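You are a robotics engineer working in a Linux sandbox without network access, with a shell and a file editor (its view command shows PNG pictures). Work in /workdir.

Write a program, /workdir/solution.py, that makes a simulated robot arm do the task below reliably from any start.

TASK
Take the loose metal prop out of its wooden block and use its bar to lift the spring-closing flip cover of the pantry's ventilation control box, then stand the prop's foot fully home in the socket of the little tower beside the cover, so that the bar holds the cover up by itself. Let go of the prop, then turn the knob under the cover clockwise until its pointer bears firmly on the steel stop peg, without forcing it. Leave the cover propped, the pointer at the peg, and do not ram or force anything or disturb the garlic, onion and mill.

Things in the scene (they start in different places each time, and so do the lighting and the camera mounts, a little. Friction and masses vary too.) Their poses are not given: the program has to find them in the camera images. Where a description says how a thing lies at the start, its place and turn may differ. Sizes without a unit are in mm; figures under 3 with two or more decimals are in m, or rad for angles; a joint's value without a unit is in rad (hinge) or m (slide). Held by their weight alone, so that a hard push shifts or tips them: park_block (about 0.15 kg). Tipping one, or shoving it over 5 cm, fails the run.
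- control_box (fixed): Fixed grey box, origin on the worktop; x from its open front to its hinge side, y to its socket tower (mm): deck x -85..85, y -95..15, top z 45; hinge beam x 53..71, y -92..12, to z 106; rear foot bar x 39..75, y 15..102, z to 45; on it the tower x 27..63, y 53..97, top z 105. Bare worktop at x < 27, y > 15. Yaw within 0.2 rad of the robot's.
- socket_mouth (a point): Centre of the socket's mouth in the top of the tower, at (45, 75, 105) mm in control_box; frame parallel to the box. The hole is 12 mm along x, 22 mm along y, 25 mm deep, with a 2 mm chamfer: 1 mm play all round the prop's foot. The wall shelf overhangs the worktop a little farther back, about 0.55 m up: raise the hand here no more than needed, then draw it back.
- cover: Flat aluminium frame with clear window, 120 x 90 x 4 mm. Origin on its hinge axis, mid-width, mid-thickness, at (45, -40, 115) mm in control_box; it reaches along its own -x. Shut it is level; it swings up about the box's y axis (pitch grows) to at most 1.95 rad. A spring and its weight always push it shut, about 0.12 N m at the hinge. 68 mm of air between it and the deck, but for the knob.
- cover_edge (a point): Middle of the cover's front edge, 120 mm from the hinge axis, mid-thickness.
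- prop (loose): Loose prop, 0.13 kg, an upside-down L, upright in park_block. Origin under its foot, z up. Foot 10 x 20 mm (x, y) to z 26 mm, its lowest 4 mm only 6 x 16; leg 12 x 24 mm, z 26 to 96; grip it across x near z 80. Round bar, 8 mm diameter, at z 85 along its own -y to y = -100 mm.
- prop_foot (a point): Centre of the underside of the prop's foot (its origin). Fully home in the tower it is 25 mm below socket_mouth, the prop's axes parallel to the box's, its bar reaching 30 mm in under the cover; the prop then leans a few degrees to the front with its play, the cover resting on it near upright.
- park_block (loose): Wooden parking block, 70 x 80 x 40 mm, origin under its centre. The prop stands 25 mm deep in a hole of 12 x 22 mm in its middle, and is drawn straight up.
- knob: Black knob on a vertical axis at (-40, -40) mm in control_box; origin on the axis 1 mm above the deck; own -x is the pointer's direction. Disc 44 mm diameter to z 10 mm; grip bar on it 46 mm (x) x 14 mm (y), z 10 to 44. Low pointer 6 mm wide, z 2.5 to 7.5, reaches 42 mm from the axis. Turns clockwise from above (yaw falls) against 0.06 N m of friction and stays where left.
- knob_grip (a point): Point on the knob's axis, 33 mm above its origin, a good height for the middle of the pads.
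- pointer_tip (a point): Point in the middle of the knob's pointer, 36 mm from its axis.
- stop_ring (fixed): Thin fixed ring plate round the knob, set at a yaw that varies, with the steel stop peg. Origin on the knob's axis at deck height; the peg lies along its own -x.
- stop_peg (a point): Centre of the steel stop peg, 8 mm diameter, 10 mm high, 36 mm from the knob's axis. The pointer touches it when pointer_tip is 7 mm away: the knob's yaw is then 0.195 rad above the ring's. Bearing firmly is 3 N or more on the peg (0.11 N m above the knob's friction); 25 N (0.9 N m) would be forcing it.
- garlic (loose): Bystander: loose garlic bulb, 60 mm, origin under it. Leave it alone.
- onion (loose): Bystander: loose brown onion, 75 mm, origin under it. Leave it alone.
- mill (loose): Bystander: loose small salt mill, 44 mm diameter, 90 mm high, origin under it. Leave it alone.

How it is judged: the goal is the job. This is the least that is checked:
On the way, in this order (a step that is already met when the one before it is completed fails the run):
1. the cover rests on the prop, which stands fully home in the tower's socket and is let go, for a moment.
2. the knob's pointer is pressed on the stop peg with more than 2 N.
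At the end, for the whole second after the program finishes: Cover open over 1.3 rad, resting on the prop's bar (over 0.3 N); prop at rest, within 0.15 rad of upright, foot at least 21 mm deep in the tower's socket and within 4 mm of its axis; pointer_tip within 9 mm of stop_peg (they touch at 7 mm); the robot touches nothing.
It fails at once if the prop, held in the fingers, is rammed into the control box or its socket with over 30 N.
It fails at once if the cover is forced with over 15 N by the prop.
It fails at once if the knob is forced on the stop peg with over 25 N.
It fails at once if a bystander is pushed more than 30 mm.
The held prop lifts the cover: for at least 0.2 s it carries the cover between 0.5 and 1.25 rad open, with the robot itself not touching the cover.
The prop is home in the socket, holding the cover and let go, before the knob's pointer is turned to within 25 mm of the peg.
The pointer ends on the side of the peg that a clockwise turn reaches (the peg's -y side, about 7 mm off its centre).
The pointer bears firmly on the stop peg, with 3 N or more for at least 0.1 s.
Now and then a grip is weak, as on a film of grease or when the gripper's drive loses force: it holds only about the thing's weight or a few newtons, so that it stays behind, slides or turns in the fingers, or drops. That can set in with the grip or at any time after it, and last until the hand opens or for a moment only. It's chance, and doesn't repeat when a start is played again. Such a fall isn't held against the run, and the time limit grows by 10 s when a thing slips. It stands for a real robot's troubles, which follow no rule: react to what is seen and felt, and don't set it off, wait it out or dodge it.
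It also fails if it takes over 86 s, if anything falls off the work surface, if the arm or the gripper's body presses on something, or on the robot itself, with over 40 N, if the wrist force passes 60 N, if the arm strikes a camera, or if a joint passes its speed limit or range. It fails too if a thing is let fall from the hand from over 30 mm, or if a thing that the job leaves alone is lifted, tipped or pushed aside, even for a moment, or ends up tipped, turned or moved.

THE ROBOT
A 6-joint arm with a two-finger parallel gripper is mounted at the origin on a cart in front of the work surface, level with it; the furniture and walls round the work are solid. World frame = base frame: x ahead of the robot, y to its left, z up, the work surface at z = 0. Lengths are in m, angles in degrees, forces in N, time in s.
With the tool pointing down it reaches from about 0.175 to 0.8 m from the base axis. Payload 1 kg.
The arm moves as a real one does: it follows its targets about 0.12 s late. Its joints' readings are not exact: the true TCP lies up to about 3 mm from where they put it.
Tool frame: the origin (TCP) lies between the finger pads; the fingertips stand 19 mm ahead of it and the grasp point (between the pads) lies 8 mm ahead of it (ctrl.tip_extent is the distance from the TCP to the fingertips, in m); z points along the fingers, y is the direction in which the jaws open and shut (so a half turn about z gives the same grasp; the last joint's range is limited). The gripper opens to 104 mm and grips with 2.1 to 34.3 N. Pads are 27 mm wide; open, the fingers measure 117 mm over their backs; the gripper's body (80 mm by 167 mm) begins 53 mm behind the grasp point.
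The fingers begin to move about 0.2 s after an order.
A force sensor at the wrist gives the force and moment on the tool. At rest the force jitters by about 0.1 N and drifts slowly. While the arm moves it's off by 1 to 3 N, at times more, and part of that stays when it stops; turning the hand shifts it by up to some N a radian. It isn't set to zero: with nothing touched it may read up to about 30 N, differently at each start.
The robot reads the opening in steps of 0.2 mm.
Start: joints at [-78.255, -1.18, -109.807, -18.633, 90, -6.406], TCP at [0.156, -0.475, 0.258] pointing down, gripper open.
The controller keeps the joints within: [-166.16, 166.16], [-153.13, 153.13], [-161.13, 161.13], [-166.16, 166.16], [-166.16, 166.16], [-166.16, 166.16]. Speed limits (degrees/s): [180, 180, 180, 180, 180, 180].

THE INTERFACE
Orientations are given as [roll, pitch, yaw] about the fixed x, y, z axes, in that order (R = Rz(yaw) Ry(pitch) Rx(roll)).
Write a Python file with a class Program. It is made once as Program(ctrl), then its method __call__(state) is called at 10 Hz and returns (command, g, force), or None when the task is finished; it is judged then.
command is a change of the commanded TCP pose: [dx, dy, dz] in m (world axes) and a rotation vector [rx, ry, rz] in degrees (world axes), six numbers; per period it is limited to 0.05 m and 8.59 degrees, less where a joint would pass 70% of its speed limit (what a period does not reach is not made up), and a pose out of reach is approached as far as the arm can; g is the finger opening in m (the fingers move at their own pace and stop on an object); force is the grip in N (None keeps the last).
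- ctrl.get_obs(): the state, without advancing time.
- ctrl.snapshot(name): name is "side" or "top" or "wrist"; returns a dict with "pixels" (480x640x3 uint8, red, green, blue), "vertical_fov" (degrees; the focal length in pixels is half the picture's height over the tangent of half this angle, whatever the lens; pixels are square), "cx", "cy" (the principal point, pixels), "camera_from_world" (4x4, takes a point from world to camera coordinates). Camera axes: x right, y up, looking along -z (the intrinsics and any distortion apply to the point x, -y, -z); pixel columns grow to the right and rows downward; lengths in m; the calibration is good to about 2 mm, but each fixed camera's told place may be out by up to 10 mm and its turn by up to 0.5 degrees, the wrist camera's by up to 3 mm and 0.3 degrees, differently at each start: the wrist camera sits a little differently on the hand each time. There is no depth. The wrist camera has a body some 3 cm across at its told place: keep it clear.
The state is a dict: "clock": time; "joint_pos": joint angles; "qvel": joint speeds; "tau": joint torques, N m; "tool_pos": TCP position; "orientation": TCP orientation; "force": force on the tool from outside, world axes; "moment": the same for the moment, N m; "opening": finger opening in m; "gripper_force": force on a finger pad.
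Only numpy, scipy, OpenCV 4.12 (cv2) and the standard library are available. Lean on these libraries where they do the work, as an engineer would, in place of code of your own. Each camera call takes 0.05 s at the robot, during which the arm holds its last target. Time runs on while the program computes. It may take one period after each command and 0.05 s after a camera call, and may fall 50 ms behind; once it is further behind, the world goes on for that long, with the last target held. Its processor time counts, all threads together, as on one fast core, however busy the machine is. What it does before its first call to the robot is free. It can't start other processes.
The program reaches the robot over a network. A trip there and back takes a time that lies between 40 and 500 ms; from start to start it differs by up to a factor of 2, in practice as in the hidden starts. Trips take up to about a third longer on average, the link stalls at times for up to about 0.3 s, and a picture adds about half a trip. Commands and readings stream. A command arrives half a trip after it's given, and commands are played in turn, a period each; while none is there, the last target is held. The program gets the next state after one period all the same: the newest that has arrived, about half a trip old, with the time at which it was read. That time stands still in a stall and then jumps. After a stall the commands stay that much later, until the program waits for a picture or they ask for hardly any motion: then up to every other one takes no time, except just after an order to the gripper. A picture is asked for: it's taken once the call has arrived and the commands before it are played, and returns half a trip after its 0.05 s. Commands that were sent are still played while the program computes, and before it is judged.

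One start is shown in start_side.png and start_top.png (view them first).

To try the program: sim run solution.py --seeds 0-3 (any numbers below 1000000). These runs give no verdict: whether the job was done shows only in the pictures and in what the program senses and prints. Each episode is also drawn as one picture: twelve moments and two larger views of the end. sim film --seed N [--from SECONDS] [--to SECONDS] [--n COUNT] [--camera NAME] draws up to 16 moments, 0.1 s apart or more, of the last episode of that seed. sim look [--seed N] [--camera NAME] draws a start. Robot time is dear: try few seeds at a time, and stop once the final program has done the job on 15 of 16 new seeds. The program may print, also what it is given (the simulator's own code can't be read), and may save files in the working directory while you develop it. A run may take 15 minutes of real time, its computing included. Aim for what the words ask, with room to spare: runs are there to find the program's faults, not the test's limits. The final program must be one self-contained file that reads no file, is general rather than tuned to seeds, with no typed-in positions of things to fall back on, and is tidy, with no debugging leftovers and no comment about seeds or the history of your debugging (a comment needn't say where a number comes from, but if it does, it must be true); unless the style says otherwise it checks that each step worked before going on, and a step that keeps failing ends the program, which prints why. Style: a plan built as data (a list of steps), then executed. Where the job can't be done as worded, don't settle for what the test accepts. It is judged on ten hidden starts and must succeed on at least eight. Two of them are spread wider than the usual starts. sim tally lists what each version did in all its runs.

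View /workdir/start_side.png

View /workdir/start_top.png

```bash
cd /workdir; ls -la; sim --help; sim run --help; sim look --help; sim film --help; nproc; python3 -c "import numpy,scipy,cv2;print(numpy.__version__,scipy.__version__,cv2.__version__)"
```

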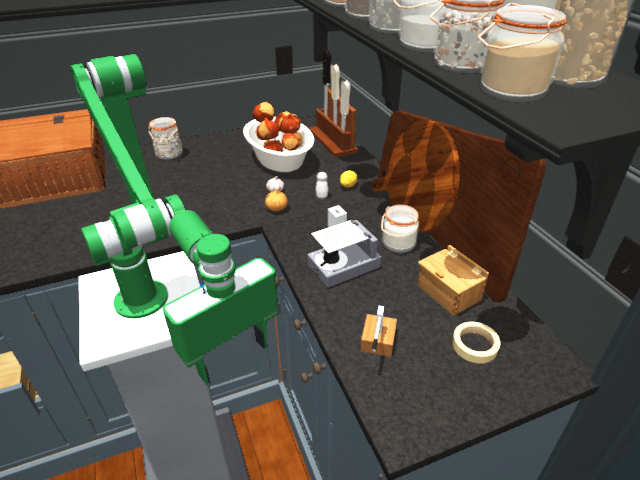

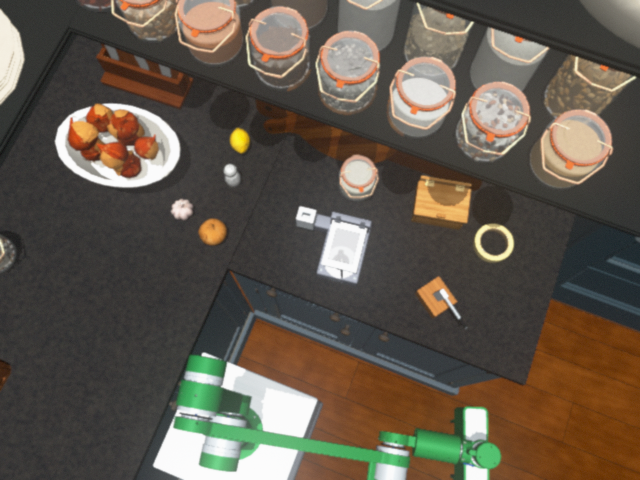

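```text
total 940
drwxr-xr-x  3 agent agent   4096 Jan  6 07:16 .
drwxr-xr-x 23 root  root    4096 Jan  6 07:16 ..
drwxr-xr-x  2 agent agent   4096 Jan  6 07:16 pics
-rw-r--r--  1 agent agent 471767 Jan  1  1970 start_side.png
-rw-r--r--  1 agent agent 472244 Jan  1  1970 start_top.png
usage: sim [-h] {run,look,film,tally} ...

positional arguments:
  {run,look,film,tally}

options:
  -h, --help            show this help message and exit
usage: sim run [-h] [--seeds SEEDS] [--film] program

positional arguments:
  program

options:
  -h, --help     show this help message and exit
  --seeds SEEDS
  --film
usage: sim look [-h] [--seed SEED] [--camera CAMERA]

options:
  -h, --help       show this help message and exit
  --seed SEED
  --camera CAMERA
usage: sim film [-h] [--seed SEED] [--from START] [--to STOP] [--n N]
                [--camera CAMERA]

options:
  -h, --help       show this help message and exit
  --seed SEED
  --from START
  --to STOP
  --n N
  --camera CAMERA
4
2.3.5 1.16.1 4.12.0
```

```bash
cd /workdir; for s in 0 1 2 3 4 5; do sim look --seed $s --camera top; done; sim look --seed 0 --camera wrist; sim look --seed 0 --camera side; ls pics; sim tally
```

```text
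picture: /workdir/pics/look_1.png
picture: /workdir/pics/look_2.png
picture: /workdir/pics/look_3.png
picture: /workdir/pics/look_4.png
picture: /workdir/pics/look_5.png
picture: /workdir/pics/look_6.png
picture: /workdir/pics/look_7.png
picture: /workdir/pics/look_8.png
look_1.png
look_2.png
look_3.png
look_4.png
look_5.png
look_6.png
look_7.png
look_8.png
no runs yet
```

```bash
cd /workdir; python3 -c "
import cv2,numpy as np
ims=[cv2.imread(f'pics/look_{i}.png') for i in range(1,9)]
print([i.shape for i in ims])
cv2.imwrite('m.png',np.vstack([np.hstack(ims[0:3]),np.hstack(ims[3:6])]))
cv2.imwrite('m2.png',np.hstack(ims[6:8]))"
```

View /workdir/m.png

View /workdir/m2.png

```text
[(480, 640, 3), (480, 640, 3), (480, 640, 3), (480, 640, 3), (480, 640, 3), (480, 640, 3), (480, 640, 3), (480, 640, 3)]
```

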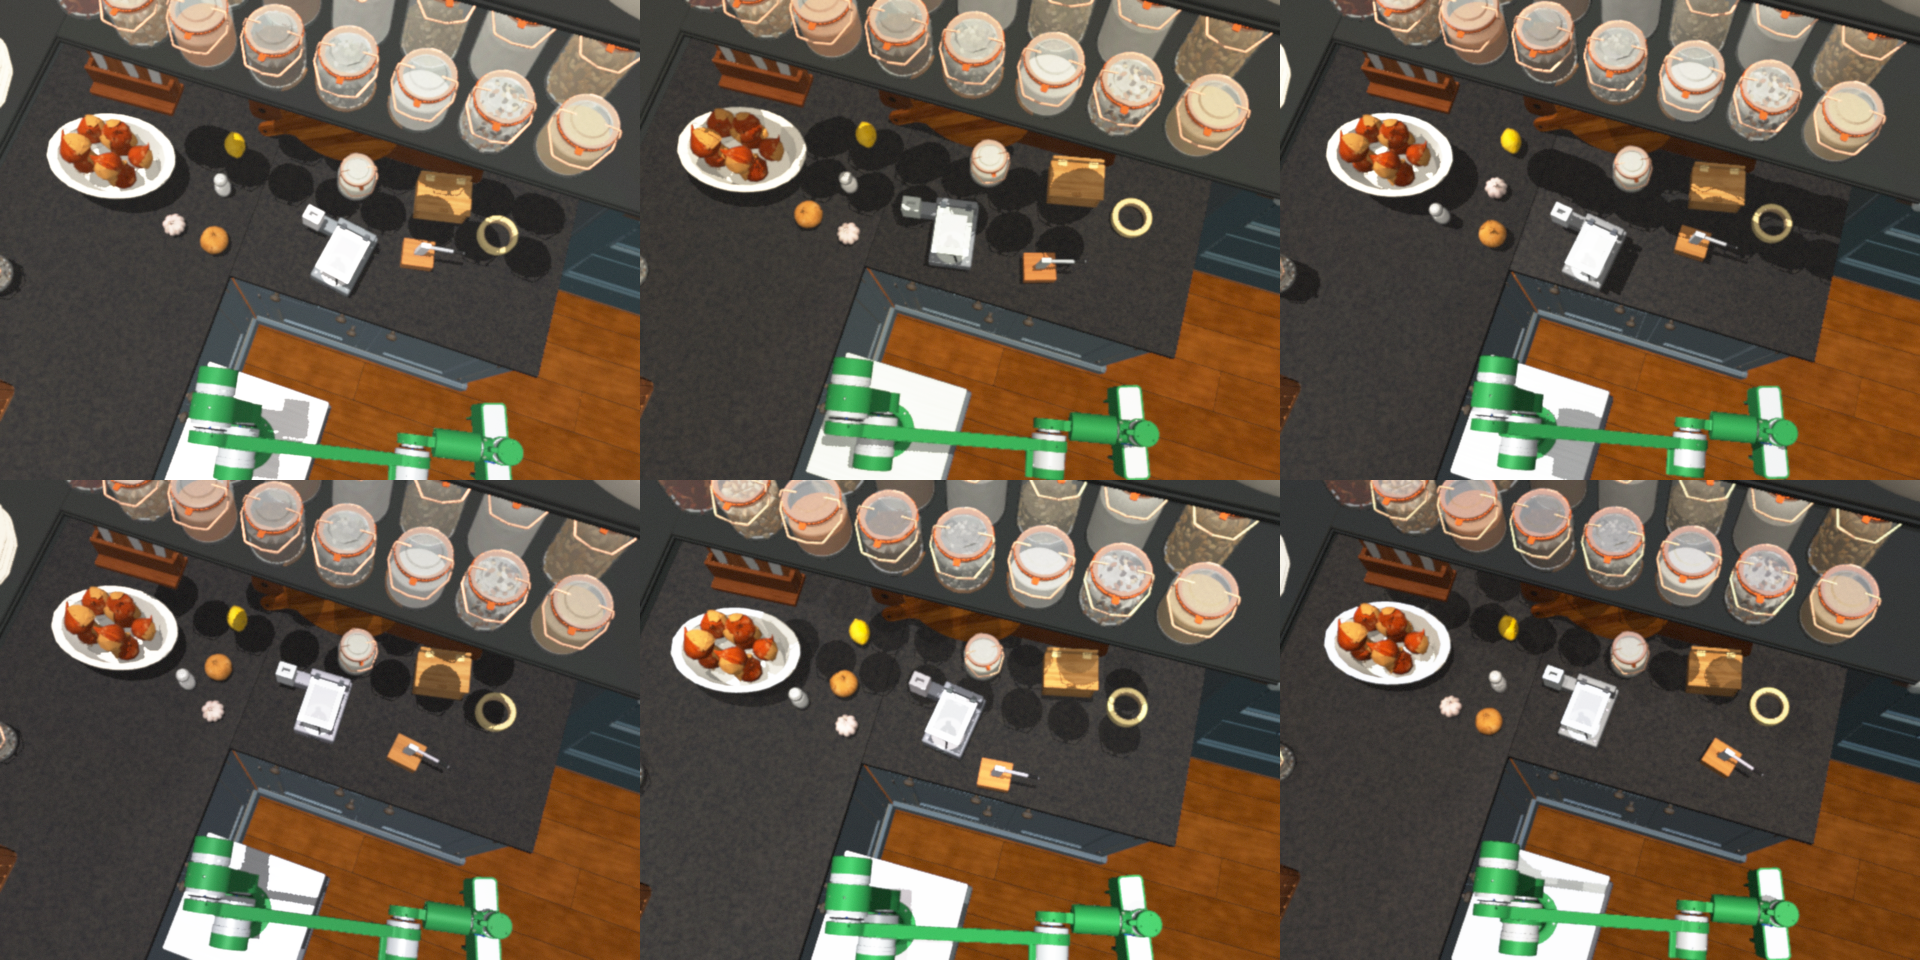

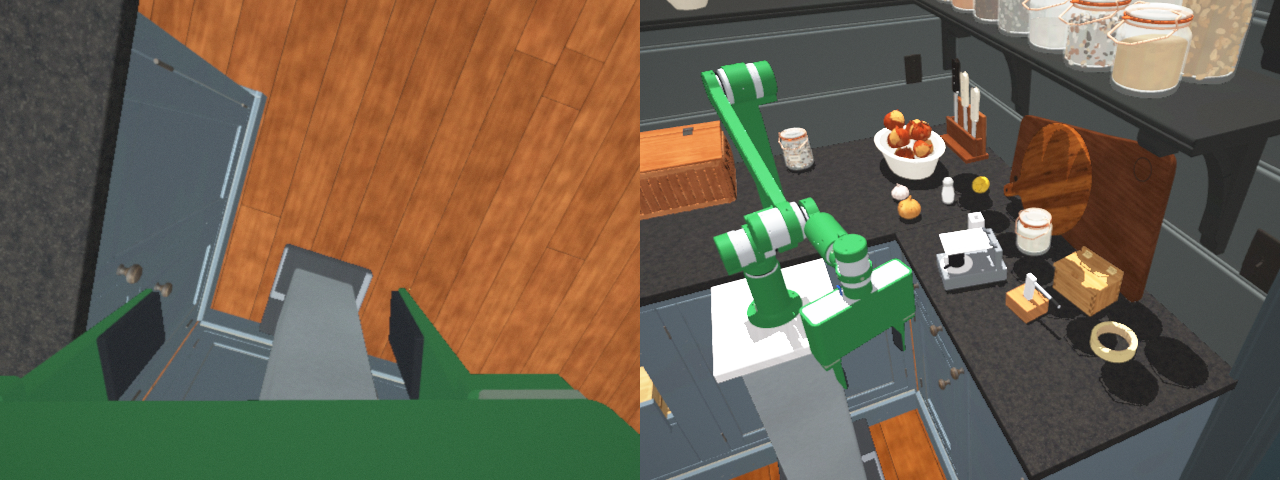

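```bash
cd /workdir; mkdir -p d; cat > p0.py <<'E'
import numpy as np, pickle
np.set_printoptions(precision=4,suppress=True)
class Program:
    def __init__(s,ctrl):
        s.c=ctrl; print([a for a in dir(ctrl) if not a.startswith('_')], ctrl.tip_extent)
    def __call__(s,st):
        print(st)
        o={'st':st}
        for n in ('top','side','wrist'):
            d=s.c.snapshot(n); o[n]=d
            print(n,{k:v for k,v in d.items() if k!='pixels'}); print(np.linalg.inv(d['camera_from_world'])); print(s.c.get_obs()['clock'])
        pickle.dump(o,open('/workdir/d/p0.pkl','wb'))
        return None
E
sim run p0.py --seeds 0
```

```text
seed 0: ran (1.77 s)
  peaks (forces smoothed over 0.04 s; joint_speed as a share of its limit): {'wrist_N': 0.27, 'joint_speed': 0.0}
  printed:
    ['PlanningError', 'get_obs', 'snapshot', 'tip_extent'] 0.019
    {'clock': 0.0, 'joint_pos': array([ -78.256 ,   -1.0986, -110.0249,  -18.3419,   90.0341,   -6.4098]), 'qvel': array([ 0.0512, -0.1071,  0.0721, -0.6009, -0.069 ,  0.0219]), 'tau': array([ 0.0106, -8.4406,  9.0997, -1.8234, -0.0036,  0.0052]), 'tool_pos': array([ 0.1554, -0.4731,  0.2541]), 'orientation': array([-179.9009,    0.577 ,  -71.8459]), 'force': array([  8.386 ,  16.1558, -27.0634]), 'moment': array([ 0.5287, -0.0267,  0.1485]), 'gripper_force': 0.0, 'opening': 0.103812}
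    top {'vertical_fov': 41.840146056390175, 'cx': 318.6747270586288, 'cy': 239.60833554317898, 'camera_from_world': array([[ 0.3095, -0.9509,  0.0005, -0.1741],
           [ 0.9138,  0.2976,  0.2765, -0.4995],
           [-0.2631, -0.0851,  0.961 , -1.5389],
           [ 0.    ,  0.    ,  0.    ,  1.    ]])}
    [[ 0.3095  0.9138 -0.2631  0.1055]
     [-0.9509  0.2976 -0.0851 -0.1479]
     [ 0.0005  0.2765  0.961   1.6171]
     [ 0.      0.      0.      1.    ]]
    0.1167
    side {'vertical_fov': 52.43792684879174, 'cx': 322.1863148120285, 'cy': 236.77384131964257, 'camera_from_world': array([[ 0.9158, -0.4011, -0.0228, -0.4701],
           [ 0.2538,  0.5337,  0.8067, -0.1815],
           [-0.3114, -0.7445,  0.5906, -1.2363],
           [ 0.    ,  0.    ,  0.    ,  1.    ]])}
    [[ 0.9158  0.2538 -0.3114  0.0916]
     [-0.4011  0.5337 -0.7445 -1.0121]
     [-0.0228  0.8067  0.5906  0.8658]
     [ 0.      0.      0.      1.    ]]
    0.25
    wrist {'vertical_fov': 68.90661918038369, 'cx': 320.7964327531008, 'cy': 246.23753126469805, 'camera_from_world': array([[-0.9499, -0.3126, -0.0017, -0.0205],
           [ 0.3006, -0.912 , -0.2792, -0.4415],
           [ 0.0857, -0.2657,  0.9602, -0.5258],
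           [ 0.    ,  0.    ,  0.    ,  1.    ]])}
    [[-0.9499  0.3006  0.0857  0.1583]
     [-0.3126 -0.912  -0.2657 -0.5488]
     [-0.0017 -0.2792  0.9602  0.3816]
     [ 0.      0.      0.      1.    ]]
    0.4417
1 run
```

```bash
cd /workdir; cat > u.py <<'E'
import numpy as np, cv2, pickle
from scipy.spatial.transform import Rotation as Rot
np.set_printoptions(precision=4,suppress=True,linewidth=160)
def proj(d,P):
    T=d['camera_from_world']; q=np.asarray(P)@T[:3,:3].T+T[:3,3]; f=240/np.tan(np.radians(d['vertical_fov'])/2)
    return np.stack([d['cx']+f*q[...,0]/-q[...,2], d['cy']+f*q[...,1]/q[...,2]],-1)
def ray(d,uv):
    T=np.linalg.inv(d['camera_from_world']); f=240/np.tan(np.radians(d['vertical_fov'])/2)
    return T[:3,3], T[:3,:3]@np.array([(uv[0]-d['cx'])/f,-(uv[1]-d['cy'])/f,-1])
def back(d,uv,z):
    o,r=ray(d,uv); return o+r*(z-o[2])/r[2]
E
python3 -c "
from u import *
o=pickle.load(open('d/p0.pkl','rb'));t=o['top']
print('tower',back(t,(313,215),.105),'block',back(t,(419,254),.04),'cover',back(t,(342,254),.115))
for uv in [(232,278),(538,375),(358,176),(443,195),(497,235),(214,240),(222,184)]: print(uv,back(t,uv,0.0),back(t,uv,0.08))
for uv in [(60,35),(320,125),(630,220)]: print('shelf',back(t,uv,.57))
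s=o['st'];R=Rot.from_euler('xyz',s['orientation'],degrees=True).as_matrix();T=np.eye(4);T[:3,:3]=R;T[:3,3]=s['tool_pos']
print(np.linalg.inv(T)@np.linalg.inv(o['wrist']['camera_from_world']))
cv2.imwrite('m.png',cv2.resize(t['pixels'][160:340,270:510,::-1],None,fx=5,fy=5,interpolation=cv2.INTER_CUBIC))
"
```

View /workdir/m.png

```text
tower [0.5767 0.0198 0.105 ] block [ 0.5809 -0.268   0.04  ] cover [ 0.4993 -0.0812  0.115 ]
(232, 278) [0.3774 0.1798 0.    ] [0.364  0.1636 0.08  ]
(538, 375) [ 0.3814 -0.6411  0.    ] [ 0.3678 -0.6167  0.08  ]
(358, 176) [ 0.7555 -0.0513  0.    ] [ 0.7234 -0.0561  0.08  ]
(443, 195) [ 0.7743 -0.2888  0.    ] [ 0.7412 -0.2819  0.08  ]
(497, 235) [ 0.7087 -0.4562  0.    ] [ 0.6789 -0.4409  0.08  ]
(214, 240) [0.4603 0.2617 0.    ] [0.4427 0.2414 0.08  ]
(222, 184) [0.6172 0.2974 0.    ] [0.5919 0.2753 0.08  ]
shelf [0.6264 0.5419 0.57  ]
shelf [0.6006 0.0102 0.57  ]
shelf [ 0.595  -0.5626  0.57  ]
[[ 0.0011  0.963   0.2695  0.0715]
 [ 1.     -0.0011 -0.0003  0.0206]
 [-0.      0.2695 -0.963  -0.1283]
 [ 0.      0.      0.      1.    ]]
```

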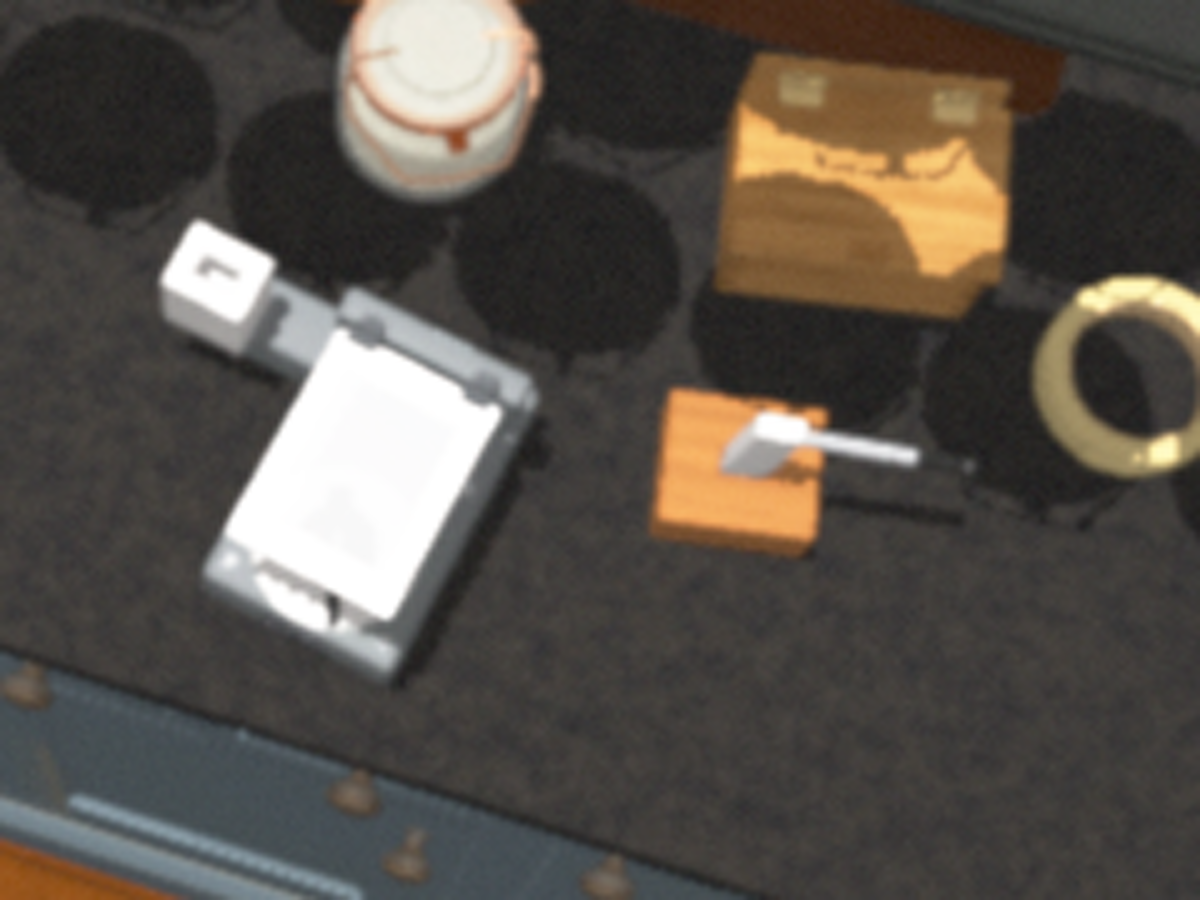

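```bash
cd /workdir; python3 -c "
from u import *
o=pickle.load(open('d/p0.pkl','rb'))
for z in (.45,.5,.55,.6): print(z,proj(o['top'],[.1554,-.4731,z]),proj(o['side'],[.1554,-.4731,z]))
"
cat > p1.py <<'E'
import numpy as np, pickle
from scipy.spatial.transform import Rotation as Rot
np.set_printoptions(precision=4,suppress=True,linewidth=200)
def ori(yaw,tilt=0): return Rot.from_euler('y',-tilt,degrees=True)*Rot.from_euler('xyz',[180,0,yaw],degrees=True)
class Program:
    def __init__(s,ctrl):
        s.c=ctrl; s.g=s.run(); s.log=[]; s.shots=[]; s.op=0.104
        s.p=np.array([0.156,-0.475,0.258]); s.R=ori(-71.849)
    def __call__(s,st):
        s.st=st; s.log.append((st,s.p.copy(),s.R.as_rotvec()))
        r=next(s.g,None)
        if r is None: pickle.dump((s.log,s.shots),open('/workdir/d/p1.pkl','wb'))
        return r
    def move(s,p,R,T):
        p0,R0=s.p.copy(),s.R; rv=(R*R0.inv()).as_rotvec(); n=int(T*10); p=np.array(p)
        for i in range(1,n+1):
            u=i/n; u=u*u*(3-2*u); pn=p0+(p-p0)*u; Rn=Rot.from_rotvec(rv*u)*R0
            c=np.r_[pn-s.p,(Rn*s.R.inv()).as_rotvec(degrees=True)]; s.p,s.R=pn,Rn
            yield c,s.op,20
        for i in range(8): yield np.zeros(6),s.op,20
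        d=s.c.snapshot('wrist'); st=s.c.get_obs(); s.shots.append((d,st,s.c.snapshot('side')))
        print(st['clock'],s.p,st['tool_pos']-s.p,(Rot.from_euler('xyz',st['orientation'],degrees=True)*s.R.inv()).as_rotvec(degrees=True),st['joint_pos'],st['force'],st['moment'])
    def run(s):
        yield from s.move([.50,-.24,.2],ori(-90),2.5)
        yield from s.move([.56,-.26,.15],ori(-80),1.5)
        yield from s.move([.50,-.0,.22],ori(-90),2)
        yield from s.move([.55,.02,.17],ori(-100),1.5)
        yield from s.move([.42,-.07,.2],ori(0,20),2.5)
        yield from s.move([.38,-.06,.12],ori(0,40),2)
        s.op=0.012
        yield from s.move([.38,-.06,.12],ori(0,40),1)
E
sim run p1.py --seeds 0
python3 -c "
from u import *
l,s=pickle.load(open('d/p1.pkl','rb'))
ims=[x[0]['pixels'][...,::-1] for x in s]+[s[3][2]['pixels'][...,::-1],s[5][2]['pixels'][...,::-1]]
cv2.imwrite('m.png',np.vstack([np.hstack(ims[i:i+3]) for i in (0,3,6)]))"
```

View /workdir/m.png

```text
0.45 [502.4925 451.6476] [213.777  259.8148]
0.5 [510.8484 453.0729] [207.8823 230.0346]
0.55 [519.9986 454.6337] [201.4148 197.3602]
0.6 [530.0622 456.3502] [194.2866 161.3483]
seed 0: ran (22.01 s)
  peaks (forces smoothed over 0.04 s; joint_speed as a share of its limit): {'wrist_N': 0.75, 'joint_speed': 0.39}
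  printed:
    3.45 [ 0.5  -0.24  0.2 ] [-0.0003 -0.0003 -0.0005] [-0.0158  0.0068 -0.0359] [ -31.4507   11.3388 -106.0855  -27.4267   89.983    58.5851] [  8.6015  16.0717 -27.1103] [ 0.6159 -0.0321  0.1734]
    6.05 [ 0.56 -0.26  0.15] [-0.0002 -0.0002 -0.0004] [-0.0081 -0.0053  0.0173] [-30.1085  24.5856 -97.3719 -31.9661  89.9957  49.8742] [  8.2933  16.0441 -26.9538] [ 0.5813 -0.0154  0.1596]
    9.1333 [0.5  0.   0.22] [-0.0003 -0.0002 -0.0005] [-0.015   0.0024 -0.0213] [  -6.4283    1.2563 -113.8401  -25.0957   89.9848   83.593 ] [  8.3566  15.9854 -26.9274] [ 0.6143 -0.0331  0.1701]
    11.7417 [0.55 0.02 0.17] [-0.0002  0.     -0.0004] [-0.0054 -0.0037  0.0126] [  -3.7308   13.2489 -109.1852  -32.4382   89.9948   96.2566] [  8.4998  15.9855 -27.4411] [ 0.6613 -0.0522  0.1785]
    15.3167 [ 0.42 -0.07  0.2 ] [-0.0002 -0.0002 -0.0004] [-0.0102 -0.0157  0.0091] [ -19.9986  -12.2182 -141.4038  -58.0844   96.7162  -18.8905] [  7.3791  15.4663 -27.2241] [0.2418 0.3173 0.1527]
    18.375 [ 0.38 -0.06  0.12] [-0.0002 -0.0001 -0.0004] [-0.0027 -0.0099 -0.0016] [ -25.1172   24.7503 -157.5588 -129.5459  105.8341  -19.7518] [  7.2907  15.9991 -27.6465] [0.1483 0.7875 0.3043]
    20.55 [ 0.38 -0.06  0.12] [-0.0002 -0.0001 -0.0004] [-0.0017 -0.0078 -0.0023] [ -25.1182   24.7516 -157.5595 -129.5454  105.8342  -19.7522] [  7.4424  15.8014 -27.7841] [0.1443 0.7921 0.3091]
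seed 0 drawn, picture: /workdir/pics/film_2_0.png
1 run
```

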